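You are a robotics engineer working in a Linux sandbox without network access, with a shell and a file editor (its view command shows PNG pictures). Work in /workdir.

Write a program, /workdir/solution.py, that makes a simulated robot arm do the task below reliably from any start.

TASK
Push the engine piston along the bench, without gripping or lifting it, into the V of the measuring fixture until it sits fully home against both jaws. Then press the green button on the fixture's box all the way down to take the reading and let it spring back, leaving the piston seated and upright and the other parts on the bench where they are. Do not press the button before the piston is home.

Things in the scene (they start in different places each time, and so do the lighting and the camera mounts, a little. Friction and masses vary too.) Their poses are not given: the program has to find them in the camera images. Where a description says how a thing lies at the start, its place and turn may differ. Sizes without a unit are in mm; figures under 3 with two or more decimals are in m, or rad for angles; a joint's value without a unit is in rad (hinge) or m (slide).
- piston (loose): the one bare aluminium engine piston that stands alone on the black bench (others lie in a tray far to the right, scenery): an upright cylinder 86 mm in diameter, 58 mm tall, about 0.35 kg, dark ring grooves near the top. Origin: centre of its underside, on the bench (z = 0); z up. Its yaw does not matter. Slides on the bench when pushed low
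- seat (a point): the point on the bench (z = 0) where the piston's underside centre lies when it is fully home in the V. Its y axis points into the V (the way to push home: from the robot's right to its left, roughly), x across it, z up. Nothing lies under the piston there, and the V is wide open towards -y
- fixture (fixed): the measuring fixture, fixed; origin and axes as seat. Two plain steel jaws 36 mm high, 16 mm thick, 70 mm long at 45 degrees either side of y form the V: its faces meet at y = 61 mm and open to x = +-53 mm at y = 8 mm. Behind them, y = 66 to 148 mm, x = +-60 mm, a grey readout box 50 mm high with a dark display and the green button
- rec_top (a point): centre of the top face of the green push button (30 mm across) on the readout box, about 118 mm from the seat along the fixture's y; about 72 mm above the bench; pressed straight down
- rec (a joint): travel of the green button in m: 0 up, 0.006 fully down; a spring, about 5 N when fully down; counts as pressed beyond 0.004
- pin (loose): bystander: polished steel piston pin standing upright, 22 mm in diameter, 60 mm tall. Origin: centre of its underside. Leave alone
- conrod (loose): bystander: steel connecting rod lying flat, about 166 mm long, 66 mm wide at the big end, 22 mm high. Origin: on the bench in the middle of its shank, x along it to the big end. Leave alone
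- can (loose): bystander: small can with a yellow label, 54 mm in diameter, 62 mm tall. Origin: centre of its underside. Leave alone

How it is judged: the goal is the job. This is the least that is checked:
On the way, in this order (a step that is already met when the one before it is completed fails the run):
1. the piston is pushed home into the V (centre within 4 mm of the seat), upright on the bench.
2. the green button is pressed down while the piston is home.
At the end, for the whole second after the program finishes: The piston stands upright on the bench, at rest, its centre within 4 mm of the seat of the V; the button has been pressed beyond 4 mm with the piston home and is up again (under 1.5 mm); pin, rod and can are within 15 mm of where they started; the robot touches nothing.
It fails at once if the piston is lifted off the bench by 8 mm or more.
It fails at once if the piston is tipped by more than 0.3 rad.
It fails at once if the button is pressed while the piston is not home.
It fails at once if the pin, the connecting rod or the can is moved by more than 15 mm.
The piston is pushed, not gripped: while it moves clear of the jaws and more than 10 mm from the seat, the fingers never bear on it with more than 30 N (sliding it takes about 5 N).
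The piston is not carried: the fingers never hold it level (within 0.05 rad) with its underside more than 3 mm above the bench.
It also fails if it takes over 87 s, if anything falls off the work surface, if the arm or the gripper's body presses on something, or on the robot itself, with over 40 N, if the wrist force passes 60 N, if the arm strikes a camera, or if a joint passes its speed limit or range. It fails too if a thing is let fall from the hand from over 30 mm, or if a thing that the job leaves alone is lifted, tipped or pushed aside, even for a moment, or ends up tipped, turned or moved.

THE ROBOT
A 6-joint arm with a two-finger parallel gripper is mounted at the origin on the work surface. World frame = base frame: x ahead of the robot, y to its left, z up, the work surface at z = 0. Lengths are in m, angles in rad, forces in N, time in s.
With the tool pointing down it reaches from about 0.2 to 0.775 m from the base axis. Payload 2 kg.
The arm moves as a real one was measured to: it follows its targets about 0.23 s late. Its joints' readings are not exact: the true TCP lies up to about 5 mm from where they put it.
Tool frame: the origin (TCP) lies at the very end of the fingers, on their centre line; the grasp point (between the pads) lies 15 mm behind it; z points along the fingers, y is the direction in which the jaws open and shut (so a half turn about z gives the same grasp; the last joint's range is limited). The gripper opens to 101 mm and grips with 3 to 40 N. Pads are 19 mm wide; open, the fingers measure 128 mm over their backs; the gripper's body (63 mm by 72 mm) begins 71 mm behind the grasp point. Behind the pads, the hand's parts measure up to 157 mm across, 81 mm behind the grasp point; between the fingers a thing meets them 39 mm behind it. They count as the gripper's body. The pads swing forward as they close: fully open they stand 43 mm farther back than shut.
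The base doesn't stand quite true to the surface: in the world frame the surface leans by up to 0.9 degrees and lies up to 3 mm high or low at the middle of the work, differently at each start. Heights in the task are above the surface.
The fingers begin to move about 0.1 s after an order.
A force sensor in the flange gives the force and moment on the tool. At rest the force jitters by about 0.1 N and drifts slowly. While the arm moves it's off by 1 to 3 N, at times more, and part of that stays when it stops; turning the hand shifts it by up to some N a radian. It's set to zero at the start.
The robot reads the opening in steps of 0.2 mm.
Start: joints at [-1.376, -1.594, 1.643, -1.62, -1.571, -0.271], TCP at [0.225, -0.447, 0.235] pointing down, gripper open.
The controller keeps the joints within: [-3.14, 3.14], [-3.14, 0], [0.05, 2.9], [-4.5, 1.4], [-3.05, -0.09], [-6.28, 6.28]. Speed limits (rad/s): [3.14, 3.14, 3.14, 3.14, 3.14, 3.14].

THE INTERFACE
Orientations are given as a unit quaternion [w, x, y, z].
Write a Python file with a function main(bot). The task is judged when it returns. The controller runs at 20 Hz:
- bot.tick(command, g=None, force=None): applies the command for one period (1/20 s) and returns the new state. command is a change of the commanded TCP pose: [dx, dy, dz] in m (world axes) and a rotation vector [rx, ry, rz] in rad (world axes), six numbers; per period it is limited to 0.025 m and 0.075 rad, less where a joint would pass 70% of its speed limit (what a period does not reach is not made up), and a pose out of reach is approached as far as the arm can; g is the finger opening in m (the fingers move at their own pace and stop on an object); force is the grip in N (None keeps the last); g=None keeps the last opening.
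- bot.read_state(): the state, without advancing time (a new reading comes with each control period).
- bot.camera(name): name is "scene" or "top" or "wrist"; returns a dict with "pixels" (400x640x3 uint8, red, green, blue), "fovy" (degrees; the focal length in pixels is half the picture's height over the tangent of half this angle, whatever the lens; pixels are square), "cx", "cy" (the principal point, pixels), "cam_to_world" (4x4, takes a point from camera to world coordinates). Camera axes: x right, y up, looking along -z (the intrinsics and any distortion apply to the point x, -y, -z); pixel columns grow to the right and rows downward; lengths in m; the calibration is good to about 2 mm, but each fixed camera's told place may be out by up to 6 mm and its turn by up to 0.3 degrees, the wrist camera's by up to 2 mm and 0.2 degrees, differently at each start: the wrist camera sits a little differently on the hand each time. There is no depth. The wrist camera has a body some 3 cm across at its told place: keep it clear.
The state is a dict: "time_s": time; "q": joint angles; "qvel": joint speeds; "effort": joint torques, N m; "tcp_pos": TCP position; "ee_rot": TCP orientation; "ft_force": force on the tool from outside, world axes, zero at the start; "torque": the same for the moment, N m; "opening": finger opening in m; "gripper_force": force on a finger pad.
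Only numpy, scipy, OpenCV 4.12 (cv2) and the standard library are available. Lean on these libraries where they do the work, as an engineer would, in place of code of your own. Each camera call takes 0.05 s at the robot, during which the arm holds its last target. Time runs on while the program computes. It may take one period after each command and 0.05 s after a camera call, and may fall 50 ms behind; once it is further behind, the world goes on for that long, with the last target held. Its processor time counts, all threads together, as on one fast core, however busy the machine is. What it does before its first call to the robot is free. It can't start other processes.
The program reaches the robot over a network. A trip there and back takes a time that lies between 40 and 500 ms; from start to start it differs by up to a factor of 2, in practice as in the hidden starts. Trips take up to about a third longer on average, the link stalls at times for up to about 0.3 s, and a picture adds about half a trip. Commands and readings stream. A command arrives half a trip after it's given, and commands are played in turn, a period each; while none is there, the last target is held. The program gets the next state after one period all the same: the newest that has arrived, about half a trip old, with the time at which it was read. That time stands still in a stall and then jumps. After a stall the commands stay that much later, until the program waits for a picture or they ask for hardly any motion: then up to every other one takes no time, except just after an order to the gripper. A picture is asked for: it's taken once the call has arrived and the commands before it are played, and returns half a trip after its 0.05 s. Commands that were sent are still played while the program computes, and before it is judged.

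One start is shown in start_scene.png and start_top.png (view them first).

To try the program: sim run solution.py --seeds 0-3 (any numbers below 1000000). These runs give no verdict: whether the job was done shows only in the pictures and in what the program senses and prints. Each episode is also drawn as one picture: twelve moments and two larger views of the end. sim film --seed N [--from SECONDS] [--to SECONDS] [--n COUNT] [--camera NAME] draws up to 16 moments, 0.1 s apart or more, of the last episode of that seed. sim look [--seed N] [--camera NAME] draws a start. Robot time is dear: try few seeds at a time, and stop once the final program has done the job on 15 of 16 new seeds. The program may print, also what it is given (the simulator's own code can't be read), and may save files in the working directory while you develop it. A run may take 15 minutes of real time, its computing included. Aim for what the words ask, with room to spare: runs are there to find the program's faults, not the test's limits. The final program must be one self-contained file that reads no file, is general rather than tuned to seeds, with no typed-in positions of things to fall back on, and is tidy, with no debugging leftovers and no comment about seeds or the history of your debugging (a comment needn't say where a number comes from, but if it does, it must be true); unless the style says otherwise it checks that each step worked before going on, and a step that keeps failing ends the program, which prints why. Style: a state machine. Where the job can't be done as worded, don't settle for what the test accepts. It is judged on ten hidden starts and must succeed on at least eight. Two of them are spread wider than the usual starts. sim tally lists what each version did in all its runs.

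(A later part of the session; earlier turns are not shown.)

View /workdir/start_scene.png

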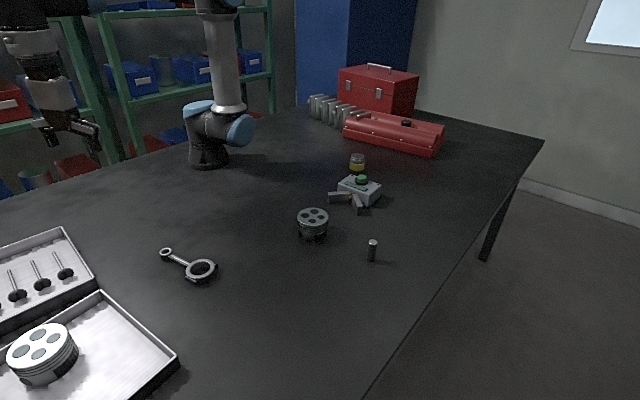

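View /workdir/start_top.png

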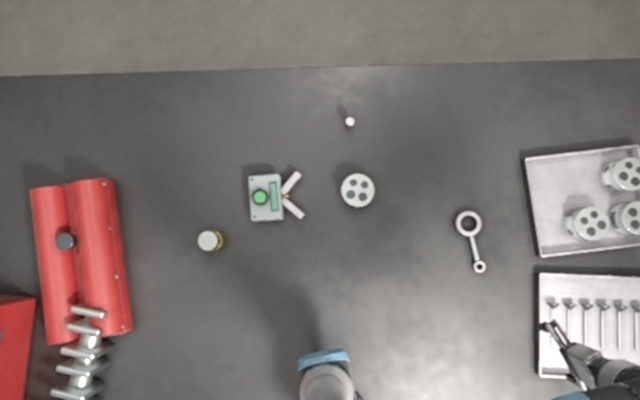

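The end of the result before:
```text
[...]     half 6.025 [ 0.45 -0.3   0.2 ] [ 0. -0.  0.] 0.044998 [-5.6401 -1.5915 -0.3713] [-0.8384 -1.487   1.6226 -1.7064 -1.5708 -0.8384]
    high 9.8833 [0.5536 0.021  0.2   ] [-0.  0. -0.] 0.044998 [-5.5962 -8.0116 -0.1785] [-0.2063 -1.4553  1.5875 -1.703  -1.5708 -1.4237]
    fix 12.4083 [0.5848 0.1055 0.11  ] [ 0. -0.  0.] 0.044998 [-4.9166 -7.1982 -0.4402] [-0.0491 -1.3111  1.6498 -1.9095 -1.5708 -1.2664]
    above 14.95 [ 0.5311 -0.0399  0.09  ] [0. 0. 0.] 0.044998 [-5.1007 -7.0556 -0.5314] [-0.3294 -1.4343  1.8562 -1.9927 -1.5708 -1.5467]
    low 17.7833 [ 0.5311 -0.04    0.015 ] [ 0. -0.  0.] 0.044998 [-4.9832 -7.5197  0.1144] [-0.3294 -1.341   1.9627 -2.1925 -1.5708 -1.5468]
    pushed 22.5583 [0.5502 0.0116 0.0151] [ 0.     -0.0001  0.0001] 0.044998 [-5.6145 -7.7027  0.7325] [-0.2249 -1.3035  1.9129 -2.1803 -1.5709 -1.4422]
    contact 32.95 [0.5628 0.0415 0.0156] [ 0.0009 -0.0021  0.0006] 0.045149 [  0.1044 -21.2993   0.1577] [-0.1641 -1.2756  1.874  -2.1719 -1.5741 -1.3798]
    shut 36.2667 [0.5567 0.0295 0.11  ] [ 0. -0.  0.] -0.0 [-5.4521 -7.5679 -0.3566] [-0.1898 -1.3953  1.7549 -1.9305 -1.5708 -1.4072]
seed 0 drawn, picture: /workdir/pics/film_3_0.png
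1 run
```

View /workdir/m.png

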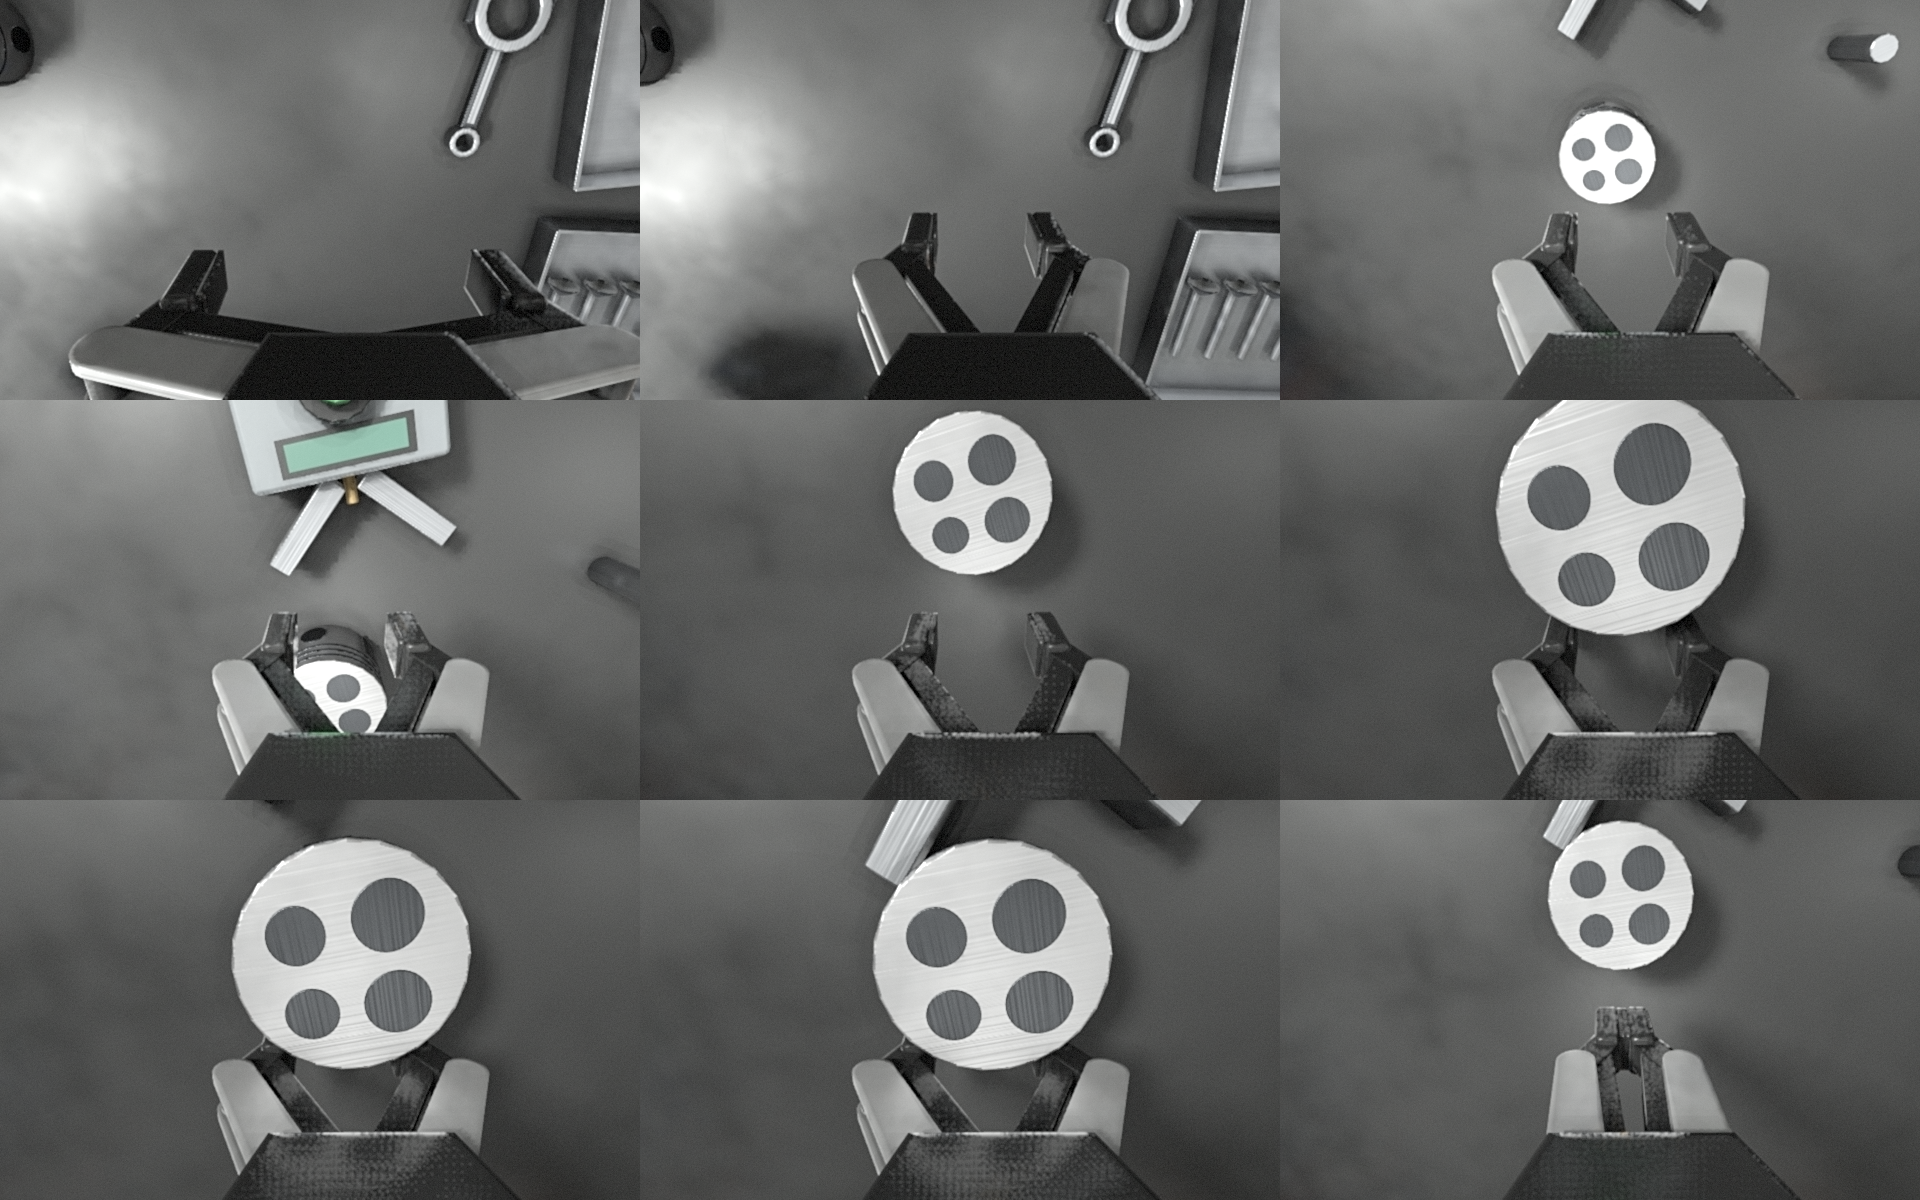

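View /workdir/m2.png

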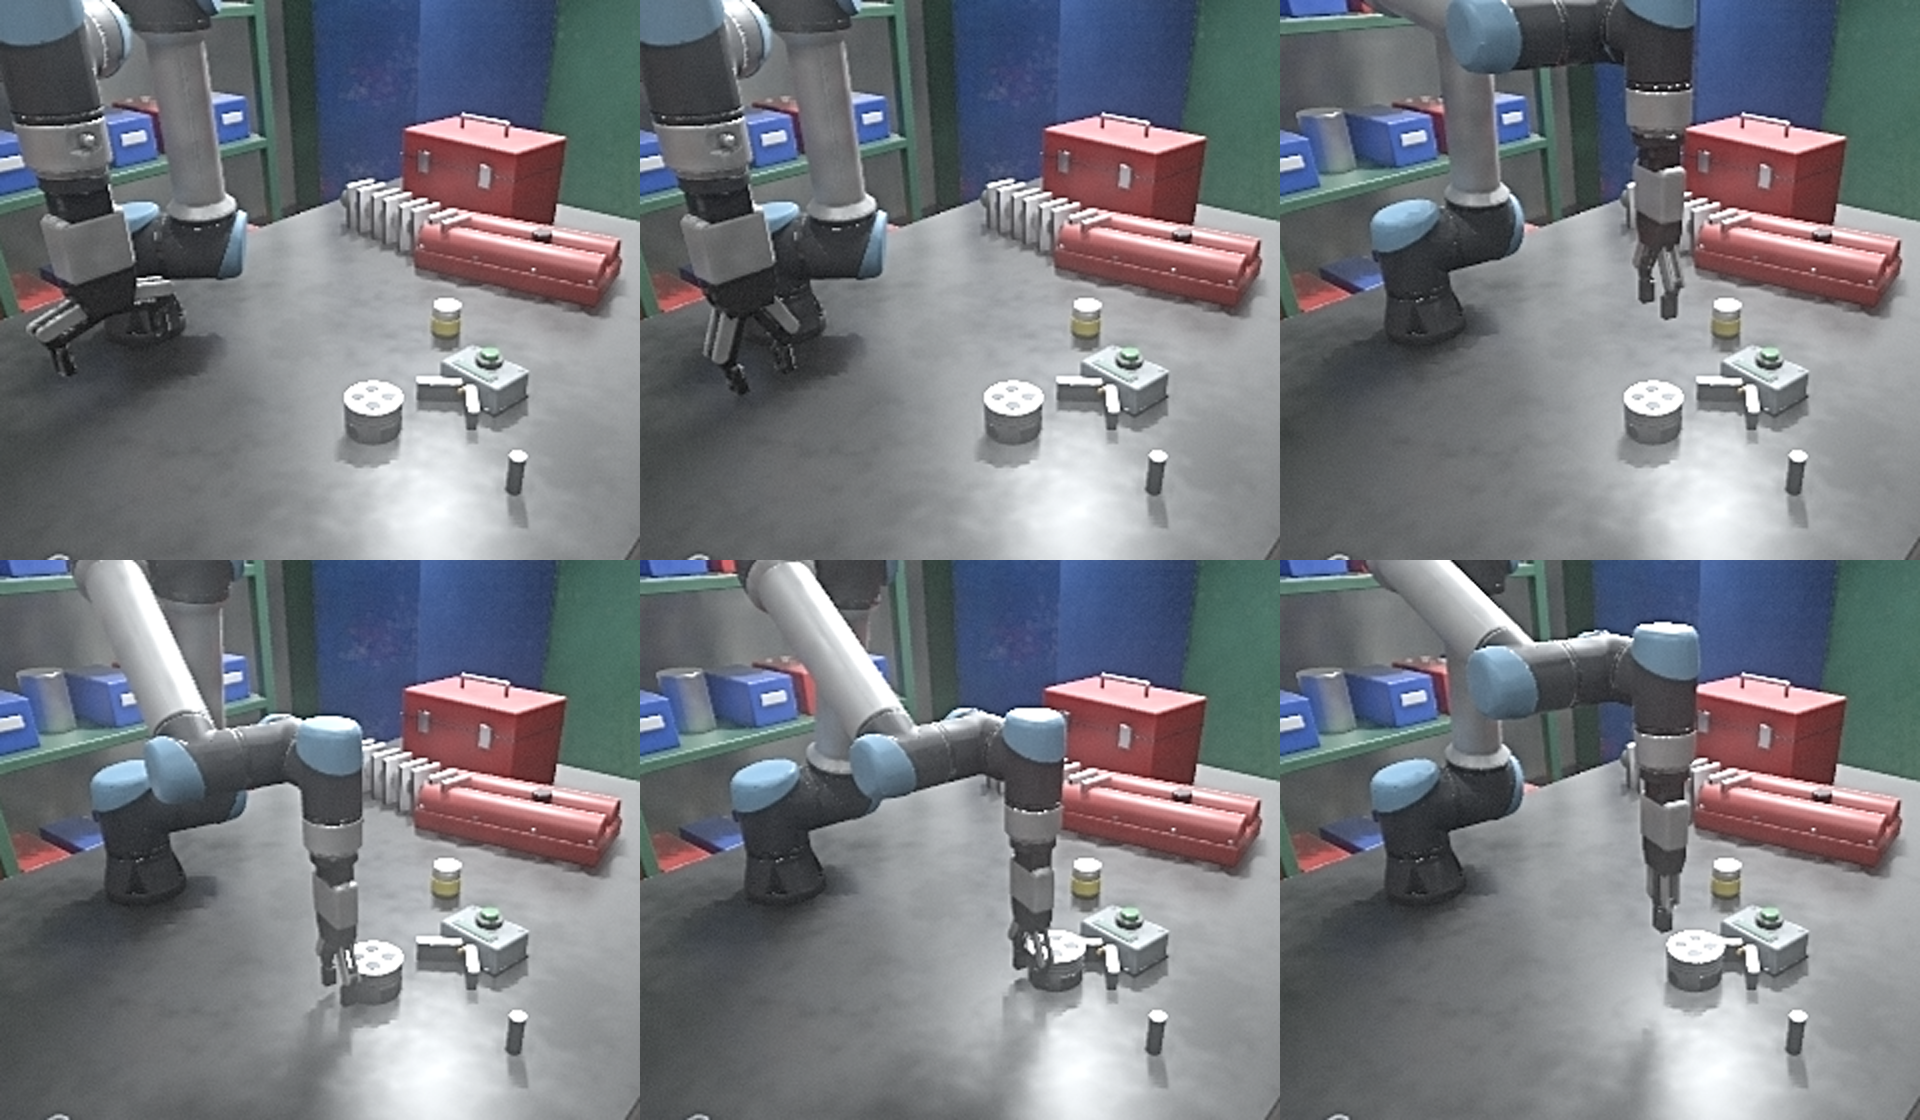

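```bash
cd /workdir; cat > dev/a1.py <<'E'
import pickle,cv2,numpy as np
from scipy.spatial.transform import Rotation as Ro
np.set_printoptions(precision=2,suppress=True,linewidth=200)
p,l=pickle.load(open('dev/p1.pkl','rb'))
y=1.21738;A=np.array([[np.cos(y),np.sin(y),0],[-np.sin(y),np.cos(y),0],[0,0,1]])
for i,(P,s) in enumerate(l):
    t=s['time_s']
    if (15<t<29.5 and i%6==0) or 29.5<t<33.5 and i%2==0: print(f"{t:.2f}",A@P*1e3,A@(s['tcp_pos']-P)*1e3,A@s['ft_force'],A@s['torque'],s['gripper_force'])
c=p['shut_wrist'];s=p['shut_s'];R=Ro.from_quat(np.roll(s['ee_rot'],-1)).as_matrix()
T=c['cam_to_world'];o=R.T@(T[:3,3]-s['tcp_pos']);Rc=R.T@T[:3,:3];print(o*1e3,Rc)
f=200/np.tan(np.radians(c['fovy'])/2)
def onx(u,v,x):
    d=Rc@np.array([(u-c['cx'])/f,-(v-c['cy'])/f,-1]);return (o+d*(x-o[0])/d[0])*1e3
for n,u,v,x in [('shutL',317,207,.0095),('shutR',367,207,.0095),('halfLin',297,212,.0095),('halfLo',272,212,.0095),('halfRin',387,212,.0095),('halfRo',412,212,.0095),('openL',224,250,.0095),('openR',470,250,.0095),('knL',212,268,.014),('knR',489,268,.014),('knLtop',225,260,.014),('knLshut',272,256,.014),('knRshut',419,256,.014)]: print(n,onx(u,v,x))
cv2.imwrite('m.png',np.vstack([np.hstack([cv2.resize(p[k+'_wrist']['pixels'][a:a+300,150:550,::-1],None,fx=2.4,fy=2.4,interpolation=cv2.INTER_CUBIC) for k,a in r]) for r in ((('fix',0),('pushed',20)),(('half',100),('shut',100)))]))
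E
python3 dev/a1.py
```

View /workdir/m.png

```text
15.21 [ 146.35 -512.09   84.44] [-0.01 -0.04  5.57] [-8.46  2.34 -0.42] [0.08 0.28 0.08] 0.0
15.47 [ 146.35 -512.09   67.14] [-0.02 -0.06 20.58] [-8.73  2.75 -0.15] [0.1  0.3  0.09] 0.0
15.80 [ 146.35 -512.09   45.04] [-0.01 -0.11 28.81] [-8.01  2.7  -0.19] [0.09 0.28 0.08] 0.0
16.07 [ 146.35 -512.09   25.34] [-0.02 -0.13 29.85] [-8.17  2.08  0.39] [0.08 0.26 0.08] 0.0
16.39 [ 146.35 -512.09   15.24] [-0.02 -0.1  17.9 ] [-9.03  2.67 -0.05] [0.08 0.29 0.09] 0.0
16.70 [ 146.35 -512.09   15.  ] [-0.02 -0.01  3.8 ] [-8.17  3.19 -0.2 ] [0.1  0.27 0.07] 0.0
17.01 [ 146.35 -512.09   15.  ] [-0.01  0.    0.34] [-8.88  1.83  0.04] [0.06 0.3  0.09] 0.0
17.93 [ 146.74 -512.09   15.  ] [-0.39 -0.04  0.04] [-8.69  2.18  0.06] [0.07 0.29 0.09] 0.0
18.23 [ 149.69 -512.09   15.  ] [-3.1  -0.03  0.02] [-9.14  2.16 -0.  ] [0.08 0.3  0.1 ] 0.0
18.52 [ 154.94 -512.09   15.  ] [-6.25 -0.    0.01] [-9.16  1.97  0.64] [0.06 0.29 0.09] 0.0
18.82 [ 161.84 -512.09   15.  ] [-8.7  -0.02  0.02] [-8.48  2.76 -0.43] [0.08 0.29 0.09] 0.0
19.12 [ 169.73 -512.09   15.  ] [-10.57  -0.05   0.04] [-8.98  2.12  0.21] [0.03 0.51 0.11] 0.4118535936868284
19.43 [ 177.96 -512.09   15.  ] [-10.9   -0.05   0.03] [-9.1   2.74  0.05] [0.14 0.45 0.1 ] 0.26868640445172787
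19.73 [ 185.85 -512.09   15.  ] [-10.89  -0.03   0.04] [-9.18  2.69  0.91] [0.15 0.46 0.1 ] 0.29108814080245793
20.01 [ 192.75 -512.09   15.  ] [-10.2   -0.06   0.05] [-9.    2.68  0.26] [0.08 0.44 0.09] 0.2891565626487136
20.33 [ 198.   -512.09   15.  ] [-7.63 -0.05  0.04] [-9.45  2.13  0.46] [0.07 0.48 0.09] 0.32289527356624603
20.62 [ 200.95 -512.09   15.  ] [-4.97 -0.07  0.06] [-8.98  1.89  0.  ] [0.06 0.47 0.07] 0.3387101227417588
20.93 [ 201.35 -512.09   15.  ] [-1.48 -0.07  0.07] [-9.46  2.75 -0.1 ] [0.07 0.47 0.09] 0.34438781440258026
21.23 [ 201.35 -512.09   15.  ] [-0.23 -0.06  0.05] [-9.23  2.47  0.82] [0.1  0.47 0.08] 0.3510019602254033
22.62 [ 201.35 -512.09   15.  ] [-0.08 -0.06  0.04] [-9.1   2.53  0.77] [0.09 0.46 0.09] 0.35407595336437225
22.93 [ 201.95 -512.09   15.  ] [-0.67 -0.07  0.07] [-8.91  2.76  0.67] [0.1  0.47 0.09] 0.35406557377427816
23.20 [ 203.15 -512.09   15.  ] [-1.59 -0.08  0.08] [-9.04  3.11  0.66] [0.1  0.46 0.08] 0.35342068411409855
23.53 [ 204.35 -512.09   15.  ] [-1.64 -0.06  0.05] [-8.82  2.85  0.62] [0.1  0.47 0.09] 0.3547637304291129
23.81 [ 205.55 -512.09   15.  ] [-1.76 -0.1   0.08] [-9.53  2.55  0.54] [0.07 0.49 0.08] 0.3565220721065998
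24.06 [ 206.75 -512.09   15.  ] [-1.98 -0.07  0.06] [-9.51  2.36 -0.33] [0.07 0.49 0.09] 0.35673282109200954
24.43 [ 207.95 -512.09   15.  ] [-1.88 -0.06  0.05] [-9.79  1.66  0.58] [0.07 0.49 0.09] 0.35852459259331226
24.73 [ 209.15 -512.09   15.  ] [-2.35 -0.06  0.05] [-9.51  3.12  0.74] [0.09 0.47 0.09] 0.36182232666760683
25.02 [ 210.35 -512.09   15.  ] [-2.42 -0.07  0.07] [-9.52  2.34  0.27] [0.08 0.48 0.09] 0.3575794631615281
25.32 [ 211.55 -512.09   15.  ] [-2.41 -0.09  0.07] [-9.19  2.93  0.4 ] [0.1  0.47 0.1 ] 0.3620431199669838
25.63 [ 212.75 -512.09   15.  ] [-2.37 -0.09  0.09] [-9.61  2.4   0.75] [0.08 0.48 0.09] 0.364717785269022
25.93 [ 213.95 -512.09   15.  ] [-2.42 -0.1   0.09] [-9.55  2.46  1.24] [0.09 0.48 0.09] 0.3660988435149193
26.23 [ 215.15 -512.09   15.  ] [-2.35 -0.08  0.09] [-9.79  2.37  0.96] [0.09 0.48 0.09] 0.36802401300519705
26.52 [ 216.35 -512.09   15.  ] [-2.42 -0.09  0.08] [-9.73  2.74  0.76] [0.1  0.5  0.09] 0.36915294360369444
26.81 [ 217.55 -512.09   15.  ] [-2.46 -0.09  0.08] [-10.24   2.39   0.45] [0.08 0.51 0.1 ] 0.37046886049211025
27.12 [ 218.75 -512.09   15.  ] [-2.42 -0.08  0.06] [-9.78  2.25  0.02] [0.06 0.49 0.1 ] 0.36926308181136847
27.41 [ 219.95 -512.09   15.  ] [-2.48 -0.07  0.07] [-9.42  2.02  0.48] [0.07 0.47 0.08] 0.3705417411401868
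27.73 [ 221.15 -512.09   15.  ] [-2.37 -0.07  0.08] [-9.29  2.51  0.3 ] [0.08 0.48 0.09] 0.3699493361636996
28.02 [ 222.35 -512.09   15.  ] [-2.41 -0.07  0.07] [-9.42  2.76  0.52] [0.09 0.49 0.08] 0.37135838996618986
28.32 [ 223.55 -512.09   15.  ] [-2.44 -0.08  0.08] [-9.26  2.95  0.42] [0.09 0.48 0.09] 0.3721804590895772
28.42 [ 224.75 -512.09   15.  ] [-3.25 -0.07  0.08] [-9.23  2.79  0.83] [0.08 0.47 0.09] 0.367936072871089
28.93 [ 225.95 -512.09   15.  ] [-2.42 -0.08  0.07] [-8.99  2.35  0.59] [0.09 0.46 0.09] 0.37487936206161976
29.22 [ 227.15 -512.09   15.  ] [-2.54 -0.07  0.06] [-9.49  2.23  0.16] [0.07 0.47 0.1 ] 0.3735561389476061
29.53 [ 228.35 -512.09   15.  ] [-2.46 -0.05  0.05] [-9.23  2.73  0.07] [0.09 0.48 0.1 ] 0.37365518510341644
29.63 [ 228.75 -512.09   15.  ] [-2.47 -0.09  0.07] [-9.51  2.55 -0.13] [0.07 0.48 0.08] 0.373754664324224
29.73 [ 229.15 -512.09   15.  ] [-2.51 -0.08  0.07] [-9.15  2.26  0.11] [0.06 0.48 0.09] 0.3753367904573679
29.83 [ 229.55 -512.09   15.  ] [-2.45 -0.08  0.08] [-8.97  2.56  0.15] [0.09 0.46 0.08] 0.3745834669098258
29.93 [ 229.95 -512.09   15.  ] [-2.51 -0.06  0.06] [-8.98  2.59  0.18] [0.08 0.47 0.08] 0.37420855835080147
30.01 [ 230.35 -512.09   15.  ] [-2.57 -0.07  0.08] [-8.95  2.42  0.42] [0.08 0.45 0.08] 0.3693515667691827
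30.12 [ 230.75 -512.09   15.  ] [-2.53 -0.08  0.05] [-9.01  2.53  0.62] [0.08 0.46 0.09] 0.36981931887567043
30.15 [ 231.15 -512.09   15.  ] [-2.81 -0.07  0.06] [-9.26  2.43  0.78] [0.09 0.46 0.08] 0.37290686275810003
30.15 [ 231.55 -512.09   15.  ] [-3.21 -0.07  0.06] [-9.26  2.43  0.78] [0.09 0.46 0.08] 0.37290686275810003
30.43 [ 231.95 -512.09   15.  ] [-2.47 -0.07  0.06] [-9.39  1.83  0.57] [0.07 0.47 0.09] 0.374647225253284
30.52 [ 232.35 -512.09   15.  ] [-2.5  -0.09  0.08] [-9.28  1.88  0.63] [0.06 0.47 0.07] 0.368926702067256
30.63 [ 232.75 -512.09   15.  ] [-2.48 -0.06  0.06] [-9.73  2.06  0.78] [0.05 0.57 0.07] 0.5303182359784842
30.73 [ 233.15 -512.09   15.  ] [-2.61 -0.16  0.1 ] [-10.27   1.52   0.89] [-0.11  0.82  0.09] 0.9014578805363271
30.82 [ 233.55 -512.09   15.  ] [-2.71 -0.21  0.1 ] [-11.09   0.72   0.89] [-0.35  1.06  0.05] 1.3978643075097352
30.93 [ 233.95 -512.09   15.  ] [-2.86 -0.32  0.13] [-12.26   0.07   0.66] [-0.6   1.35  0.03] 1.9978778023607071
31.03 [ 234.35 -512.09   15.  ] [-2.96 -0.45  0.16] [-13.5   -0.77   0.22] [-0.86  1.7   0.01] 2.64074321341468
31.12 [ 234.75 -512.09   15.  ] [-3.14 -0.56  0.2 ] [-14.16  -1.51   0.43] [-1.07  1.92 -0.  ] 3.1309482303913683
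31.23 [ 235.15 -512.09   15.  ] [-3.23 -0.69  0.24] [-14.61  -2.63   0.11] [-1.32  2.21 -0.03] 3.731426756748988
31.31 [ 235.35 -512.09   15.  ] [-3.22 -0.78  0.27] [-15.28  -3.4   -0.02] [-1.5   2.4  -0.06] 4.148003339505522
31.42 [ 235.35 -512.09   15.  ] [-2.92 -0.92  0.35] [-16.55  -4.03   0.05] [-1.75  2.73 -0.08] 4.786851563985692
31.50 [ 235.35 -512.09   15.  ] [-2.7  -1.03  0.36] [-17.23  -4.43   0.12] [-1.95  2.94 -0.08] 5.2303195871536445
31.63 [ 235.35 -512.09   15.  ] [-2.33 -1.21  0.44] [-18.35  -5.34   0.27] [-2.29  3.27 -0.12] 6.03279820369778
31.73 [ 235.35 -512.09   15.  ] [-2.04 -1.34  0.5 ] [-19.07  -6.37   0.46] [-2.56  3.57 -0.16] 6.654778850153491
31.82 [ 235.35 -512.09   15.  ] [-1.85 -1.42  0.51] [-19.59  -6.77   0.44] [-2.7   3.68 -0.19] 6.9579285476356745
31.82 [ 235.35 -512.09   15.  ] [-1.85 -1.42  0.51] [-19.59  -6.77   0.44] [-2.7   3.68 -0.19] 6.9579285476356745
32.01 [ 235.35 -512.09   15.  ] [-1.68 -1.5   0.55] [-19.91  -7.1    0.2 ] [-2.84  3.78 -0.21] 7.214313531294465
32.13 [ 235.35 -512.09   15.  ] [-1.64 -1.52  0.55] [-19.81  -7.33   0.18] [-2.87  3.77 -0.22] 7.215645834803581
32.23 [ 235.35 -512.09   15.  ] [-1.64 -1.51  0.55] [-19.93  -7.23   0.21] [-2.88  3.79 -0.21] 7.251120675355196
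32.98 [ 235.13 -512.09   15.  ] [-1.41 -1.53  0.56] [-20.01  -7.22   0.35] [-2.87  3.8  -0.21] 7.2666344325989485
33.09 [ 233.57 -512.09   15.  ] [ 0.15 -1.52  0.55] [-20.03  -7.44   0.26] [-2.86  3.81 -0.2 ] 7.266596294939518
33.19 [ 230.97 -512.09   15.  ] [ 2.75 -1.54  0.57] [-19.92  -7.54   0.34] [-2.88  3.79 -0.19] 7.252995064482093
33.27 [ 227.85 -512.09   15.  ] [ 5.75 -1.53  0.54] [-19.62  -7.51   0.04] [-2.86  3.67 -0.2 ] 7.087792474776506
33.39 [ 224.72 -512.09   15.  ] [ 8.39 -1.29  0.48] [-15.94  -4.75   0.35] [-2.14  2.71 -0.16] 5.253927335143089
[  84.52  -10.35 -175.73] [[-0.    0.93  0.37]
 [ 1.   -0.    0.  ]
 [ 0.    0.37 -0.93]]
shutL [  9.5  -11.98  -3.51]
shutR [ 9.5  13.97 -3.51]
halfLin [  9.5  -21.99  -9.81]
halfLo [  9.5  -34.56  -9.81]
halfRin [ 9.5  23.27 -9.8 ]
halfRo [ 9.5  35.85 -9.8 ]
openL [  9.5  -49.45 -47.29]
openR [  9.5   50.6  -47.28]
knL [ 14.   -48.26 -67.37]
knR [ 14.    48.85 -67.36]
knLtop [ 14.   -44.98 -62.13]
knLshut [ 14.   -28.22 -59.36]
knRshut [ 14.    26.34 -59.35]
```

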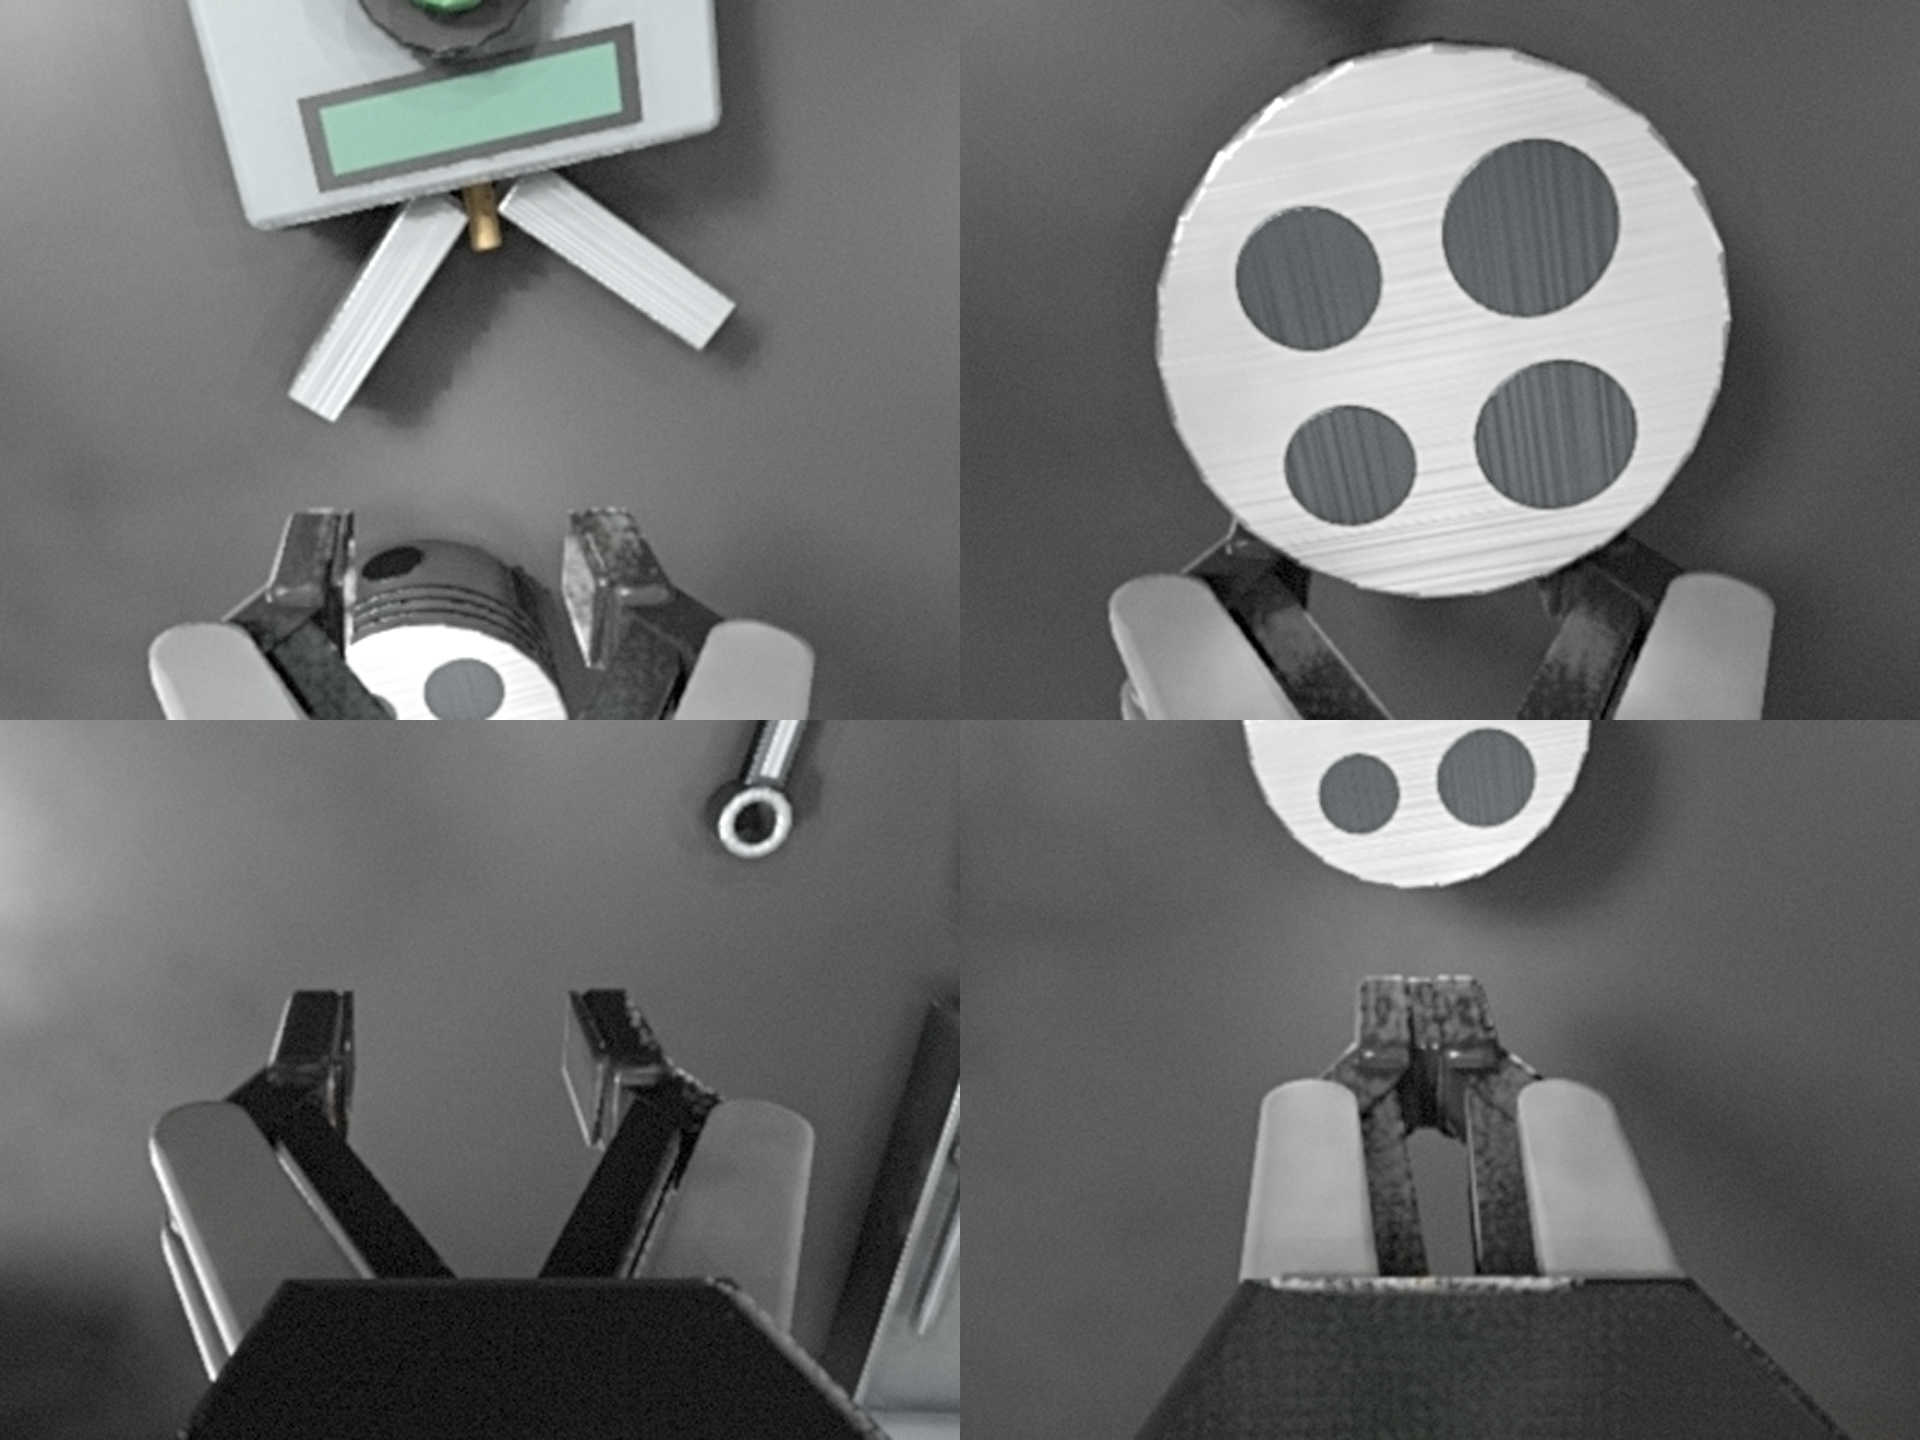

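```bash
cd /workdir; cat > dev/part1.py <<'E'
"""Push the piston into the V of the measuring fixture, then press the green button.

The half-open fingers form a cradle that pushes the piston along straight legs, planned
around the other parts. The fixed cameras find everything roughly, the wrist camera
measures piston and fixture, and force tells when the piston and the button are home.
A pose is (x, y, z, yaw), z being the height of the bench there. Units: m, rad, N, s.
"""
from collections import Counter, namedtuple

import cv2
import numpy as np
from scipy import ndimage
from scipy.optimize import least_squares
from scipy.spatial.transform import Rotation

cv2.setNumThreads(1)

# The parts.
PISTON_R, PISTON_H = 0.043, 0.058
PIN_R, PIN_H = 0.011, 0.060
CAN_R, CAN_H = 0.027, 0.062
ROD_BIG_R, ROD_BORE_R, ROD_SMALL_R, ROD_CENTRES, ROD_H = 0.033, 0.022, 0.017, 0.116, 0.022
JAW_H, JAW_THICK, JAW_FROM, JAW_TO, APEX_Y = 0.036, 0.016, 0.005, 0.075, 0.0608
BOX_H, BOX_X, BOX_Y = 0.050, 0.060, (0.066, 0.148)
DISPLAY_H, DISPLAY_X, DISPLAY_Y, DISPLAY_RIM = 0.051, 0.040, (0.072, 0.096), 0.004
BUTTON_R, BUTTON_H, BUTTON_Y, BUTTON_TRAVEL = 0.015, 0.072, 0.118, 0.006


class StepFailed(Exception):
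    """A step did not work; the message says why."""


def unit(angle):
    return np.stack([np.cos(angle), np.sin(angle)], axis=-1)


def turned(points, angle):
    c, s = np.cos(angle), np.sin(angle)
    return np.asarray(points) @ np.array([[c, s], [-s, c]])


def wrapped(angle):
    return (angle + np.pi) % (2 * np.pi) - np.pi


def to_world(pose, points):
    return pose[:2] + turned(points, pose[3])


def to_local(pose, points):
    return turned(points - pose[:2], -pose[3])


# ---------------------------------------------------------------------------- outlines
# An outline is an array of edge points (x, y, z, nx, ny); n points to the darker side.

def circle(radius, z, centre=(0.0, 0.0), sign=1, count=48):
    normals = unit(np.linspace(0, 2 * np.pi, count, endpoint=False))
    return np.column_stack([centre + radius * normals, np.full(count, z), sign * normals])


def line(a, b, z, sign=1):
    """Edge from a to b, darker on its right, without its corners."""
    a, b = np.asarray(a), np.asarray(b)
    length = np.linalg.norm(b - a)
    along = (b - a) / length
    steps = np.linspace(0.003, length - 0.003, max(2, int(length / 0.004)))
    rest = [z, sign * along[1], -sign * along[0]]
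    return np.column_stack([a + steps[:, None] * along, np.tile(rest, (len(steps), 1))])


def rectangle(half_x, y0, y1, z, sign=1):
    corners = [(-half_x, y0), (half_x, y0), (half_x, y1), (-half_x, y1)]
    return np.vstack([line(corners[i - 1], corners[i], z, sign) for i in range(4)])


def jaw_point(along, behind):
    """Point of the +x jaw: along its face from the apex, and behind that face."""
    return np.array([0, APEX_Y]) + turned([along, behind], -np.pi / 4)


def fixture_outline():
    corners = [jaw_point(JAW_FROM, 0), jaw_point(JAW_TO, 0),
               jaw_point(JAW_TO, JAW_THICK), jaw_point(JAW_FROM + 0.012, JAW_THICK)]
    jaw = np.vstack([line(a, b, JAW_H) for a, b in zip(corners, corners[1:])])
    (y0, y1), rim = DISPLAY_Y, DISPLAY_RIM
    return np.vstack([jaw, jaw * [-1, 1, 1, -1, 1], rectangle(BOX_X, *BOX_Y, BOX_H),
                      rectangle(DISPLAY_X, y0, y1, DISPLAY_H, -1),
                      rectangle(DISPLAY_X - rim, y0 + rim, y1 - rim, DISPLAY_H)])


FIXTURE = fixture_outline()
BUTTON = circle(BUTTON_R, BUTTON_H)
PISTON = circle(PISTON_R, PISTON_H, count=96)
PIN = circle(PIN_R, PIN_H, count=24)
CAN = circle(CAN_R, CAN_H)
ROD_BIG_END = np.vstack([circle(ROD_BIG_R, ROD_H), circle(ROD_BORE_R, ROD_H, sign=-1)])
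ROD_REST = np.vstack([circle(ROD_SMALL_R, ROD_H, (ROD_CENTRES, 0), count=24),
                      line((0.035, -0.008), (0.098, -0.008), ROD_H),
                      line((0.098, 0.008), (0.035, 0.008), ROD_H)])


# ------------------------------------------------------------------------------ vision

class View:
    """One picture with its camera model. Rows from last_row on are ignored."""

    def __init__(self, shot):
        rgb = shot["pixels"].astype(np.float32)
        self.grey = rgb.mean(axis=2)
        self.green = rgb[..., 1] - (rgb[..., 0] + rgb[..., 2]) / 2
        self.last_row, self.width = self.grey.shape
        focal = self.last_row / 2 / np.tan(np.radians(shot["fovy"]) / 2)
        lens = np.array([[focal, 0, shot["cx"]], [0, focal, shot["cy"]], [0, 0, 1]])
        self.matrix = lens @ np.diag([1, -1, -1]) @ np.linalg.inv(shot["cam_to_world"])[:3]

    def project(self, points):
        image = points @ self.matrix[:, :3].T + self.matrix[:, 3]
        return image[..., :2] / image[..., 2:]

    def edge_directions(self, channel, corner, z, size, cell):
        """Towards-dark gradient, of length up to 1, on a square grid in the plane at z."""
        grid = np.array([[cell, 0, corner[0]], [0, cell, corner[1]], [0, 0, z], [0, 0, 1]])
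        flags = cv2.INTER_LINEAR | cv2.WARP_INVERSE_MAP
        flat = cv2.warpPerspective(channel[:self.last_row], self.matrix @ grid, (size, size),
                                   flags=flags, borderValue=np.nan)
        flat = cv2.GaussianBlur(flat, (5, 5), 0.8)
        gx, gy = (cv2.Sobel(flat, cv2.CV_32F, dx, 1 - dx, scale=-1 / 8) for dx in (1, 0))
        length = np.sqrt(gx * gx + gy * gy + 5.0 ** 2)
        return np.nan_to_num(cv2.merge([gx / length, gy / length]))

    def search(self, outline, around, span, yaws=(0.0,), green=False, cell=0.002):
        """Template search within span of a pose: [(score up to 1, pose)], best first."""
        margin = int(np.linalg.norm(outline[:, :2], axis=1).max() / cell) + 2
        half = int(span / cell)
        scores = np.zeros((len(yaws), 2 * half + 1, 2 * half + 1), np.float32)
        for z in np.unique(outline[:, 2]):
            layer = outline[outline[:, 2] == z]
            edges = self.edge_directions(self.green if green else self.grey,
                                         around[:2] - (half + margin) * cell, around[2] + z,
                                         2 * (half + margin) + 1, cell)
            for score, yaw in zip(scores, yaws):
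                template = np.zeros((2 * margin + 1, 2 * margin + 1, 2), np.float32)
                col, row = np.rint(turned(layer[:, :2], yaw) / cell).astype(int).T + margin
                np.add.at(template, (row, col), turned(layer[:, 3:], yaw) / len(outline))
                score += cv2.matchTemplate(edges, template, cv2.TM_CCORR)
        best = scores.max(axis=0)
        peaks = np.argwhere((best == cv2.dilate(best, np.ones((15, 15)))) & (best > 0.2))
        hits = [(best[r, c], np.r_[around[:2] + (np.array([c, r]) - half) * cell, around[2],
                                   yaws[scores[:, r, c].argmax()]]) for r, c in peaks]
        return sorted(hits, key=lambda hit: -hit[0])

    def edge_pixels(self, outline, pose):
        return self.project(np.column_stack([to_world(pose, outline[:, :2]),
                                             pose[2] + outline[:, 2]]))

    def fit(self, outline, pose, free, green=False):
        """Fit the free entries of a pose to the edges: (pose, share of points that agree)."""
        channel = cv2.GaussianBlur(self.green if green else self.grey, (0, 0), 0.7)
        tangents = outline[:, [4, 3]] * [-1, 1]
        moved = np.column_stack([outline[:, :2] + 1e-4 * tangents, outline[:, 2:]])
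        pose = np.array(pose, float)
        for window in (7, 4, 2.5, 2.5):
            pixels = self.edge_pixels(outline, pose)
            normals = (self.edge_pixels(moved, pose) - pixels)[:, ::-1] * [-1, 1]
            normals /= np.linalg.norm(normals, axis=1, keepdims=True)
            offsets = np.arange(-window, window + 0.01, 0.25)
            rays = pixels[:, None] + offsets[:, None] * normals[:, None]
            seen = ((rays > 0) & (rays < [self.width - 1, self.last_row - 1])).all(axis=(1, 2))
            profiles = ndimage.map_coordinates(channel, [rays[..., 1], rays[..., 0]], order=1)
            fall = -ndimage.gaussian_filter1d(profiles, 2, axis=1, order=1, mode="nearest") * 4
            targets = pixels + offsets[fall.argmax(axis=1), None] * normals
            used = seen & (fall.max(axis=1) > 3)
            if used.sum() < 15:
                return pose, 0.0

            def misfit(values):
                pose[free] = values
                return ((self.edge_pixels(outline, pose) - targets) * normals).sum(axis=1)[used]

            result = least_squares(misfit, pose[free], loss="cauchy", f_scale=window / 6,
                                   x_scale="jac", max_nfev=15)
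            pose[free] = result.x
        return pose, np.sum(np.abs(result.fun) < 1.0) / seen.sum()
E
cat > dev/a2.py <<'E'
import sys;sys.path.insert(0,'dev')
from part1 import *
import pickle,time
np.set_printoptions(precision=2,suppress=True,linewidth=200)
p,l=pickle.load(open('dev/p1.pkl','rb'))
for k in ['high','above','low','pushed','contact','shut']:
    v=View(p[k+'_wrist']); s=p[k+'_s']
    g=np.r_[.5536,.021,0,0] if k in('high','above','low') else np.r_[s['tcp_pos'][:2]+.047*unit(1.217),0,0]
    h=v.search(PISTON,g,.03)[0]
    out=[]
    for r in (.043,.0425,.042):
        q,a=v.fit(circle(r,.058,count=96),h[1],[0,1,2]); out+=[q[:3]*1e3,round(a,2)]
    print(k,h[0],*out, turned(q[:2]-s['tcp_pos'][:2],-1.21738)*1e3)
v=View(p['fix_wrist'])
t=time.time();h=v.search(FIXTURE,np.r_[.6,.105,0,0],.03,np.radians(np.arange(-20,0,2.)))[0];print(h,time.time()-t)
J=FIXTURE[FIXTURE[:,2]==JAW_H]
q,a=v.fit(J,h[1],[0,1,2,3]);print(q*1e3,a)
q2,a=v.fit(FIXTURE,h[1],[0,1,2,3]);print(q2*1e3,a)
def rect(v,px,q,z,x0,y1,n,c):
    X,Y=np.meshgrid(x0+c*np.arange(n),y1-c*np.arange(n));w=to_world(q,np.dstack([X,Y]));uv=v.project(np.dstack([w,np.full(X.shape,q[2]+z)])).astype(np.float32)
    return cv2.remap(px[...,::-1].copy(),uv[...,0],uv[...,1],cv2.INTER_CUBIC)
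a=rect(v,p['fix_wrist']['pixels'],q,.051,-.08,.15,800,.0002)
for x,y,z,_,_ in FIXTURE:
    if z>.04: cv2.circle(a,(int((x+.08)/.0002),int((.15-y)/.0002)),2,(0,0,255),-1)
v=View(p['half_wrist']);h=v.search(ROD_REST,np.r_[.58,-.45,0,0],.1,np.radians(np.arange(120,240,2.)))[0];print(h)
b=rect(v,p['half_wrist']['pixels'],h[1],.022,-.05,.1,800,.00025)
for x,y,z,_,_ in np.vstack([ROD_REST,ROD_BIG_END]): cv2.circle(b,(int((x+.05)/.00025),int((.1-y)/.00025)),2,(0,0,255),-1)
cv2.imwrite('m.png',np.hstack([a,b]))
E
python3 dev/a2.py
```

View /workdir/m.png

```text
high 0.9935121 [547.75  17.89   4.99] 1.0 [548.06  18.89   8.63] 1.0 [548.34  19.89  12.28] 1.0 [-2.9   4.52]
above 0.9440475 [548.39  18.18   4.86] 0.98 [548.42  18.46   7.21] 0.98 [548.45  18.75   9.58] 0.98 [61.05  4.04]
low 0.77501667 [548.87  18.02   6.  ] 0.91 [548.89  18.31   7.49] 0.93 [548.9   18.57   8.93] 0.91 [61.07  3.56]
pushed 0.97671795 [566.51  54.04   6.55] 0.93 [566.52  54.46   7.93] 0.94 [566.57  54.97   9.47] 0.93 [46.4  -0.38]
contact 0.971431 [579.42  83.64   7.23] 0.86 [579.42  84.1    8.68] 0.92 [579.48  84.6   10.17] 0.91 [46.22 -0.75]
shut 0.9876129 [578.06  82.67   5.73] 1.0 [578.04  83.02   8.32] 1.0 [578.01  83.36  10.85] 1.0 [57.92 -1.34]
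(np.float32(0.7214618), array([ 0.61,  0.1 ,  0.  , -0.14])) 0.06797385215759277
[ 606.84  104.25    9.21 -149.14] 0.9852941176470589
[ 606.98  103.87    7.02 -145.6 ] 0.705607476635514
(np.float32(0.8747034), array([ 0.56, -0.45,  0.  ,  2.97]))
```

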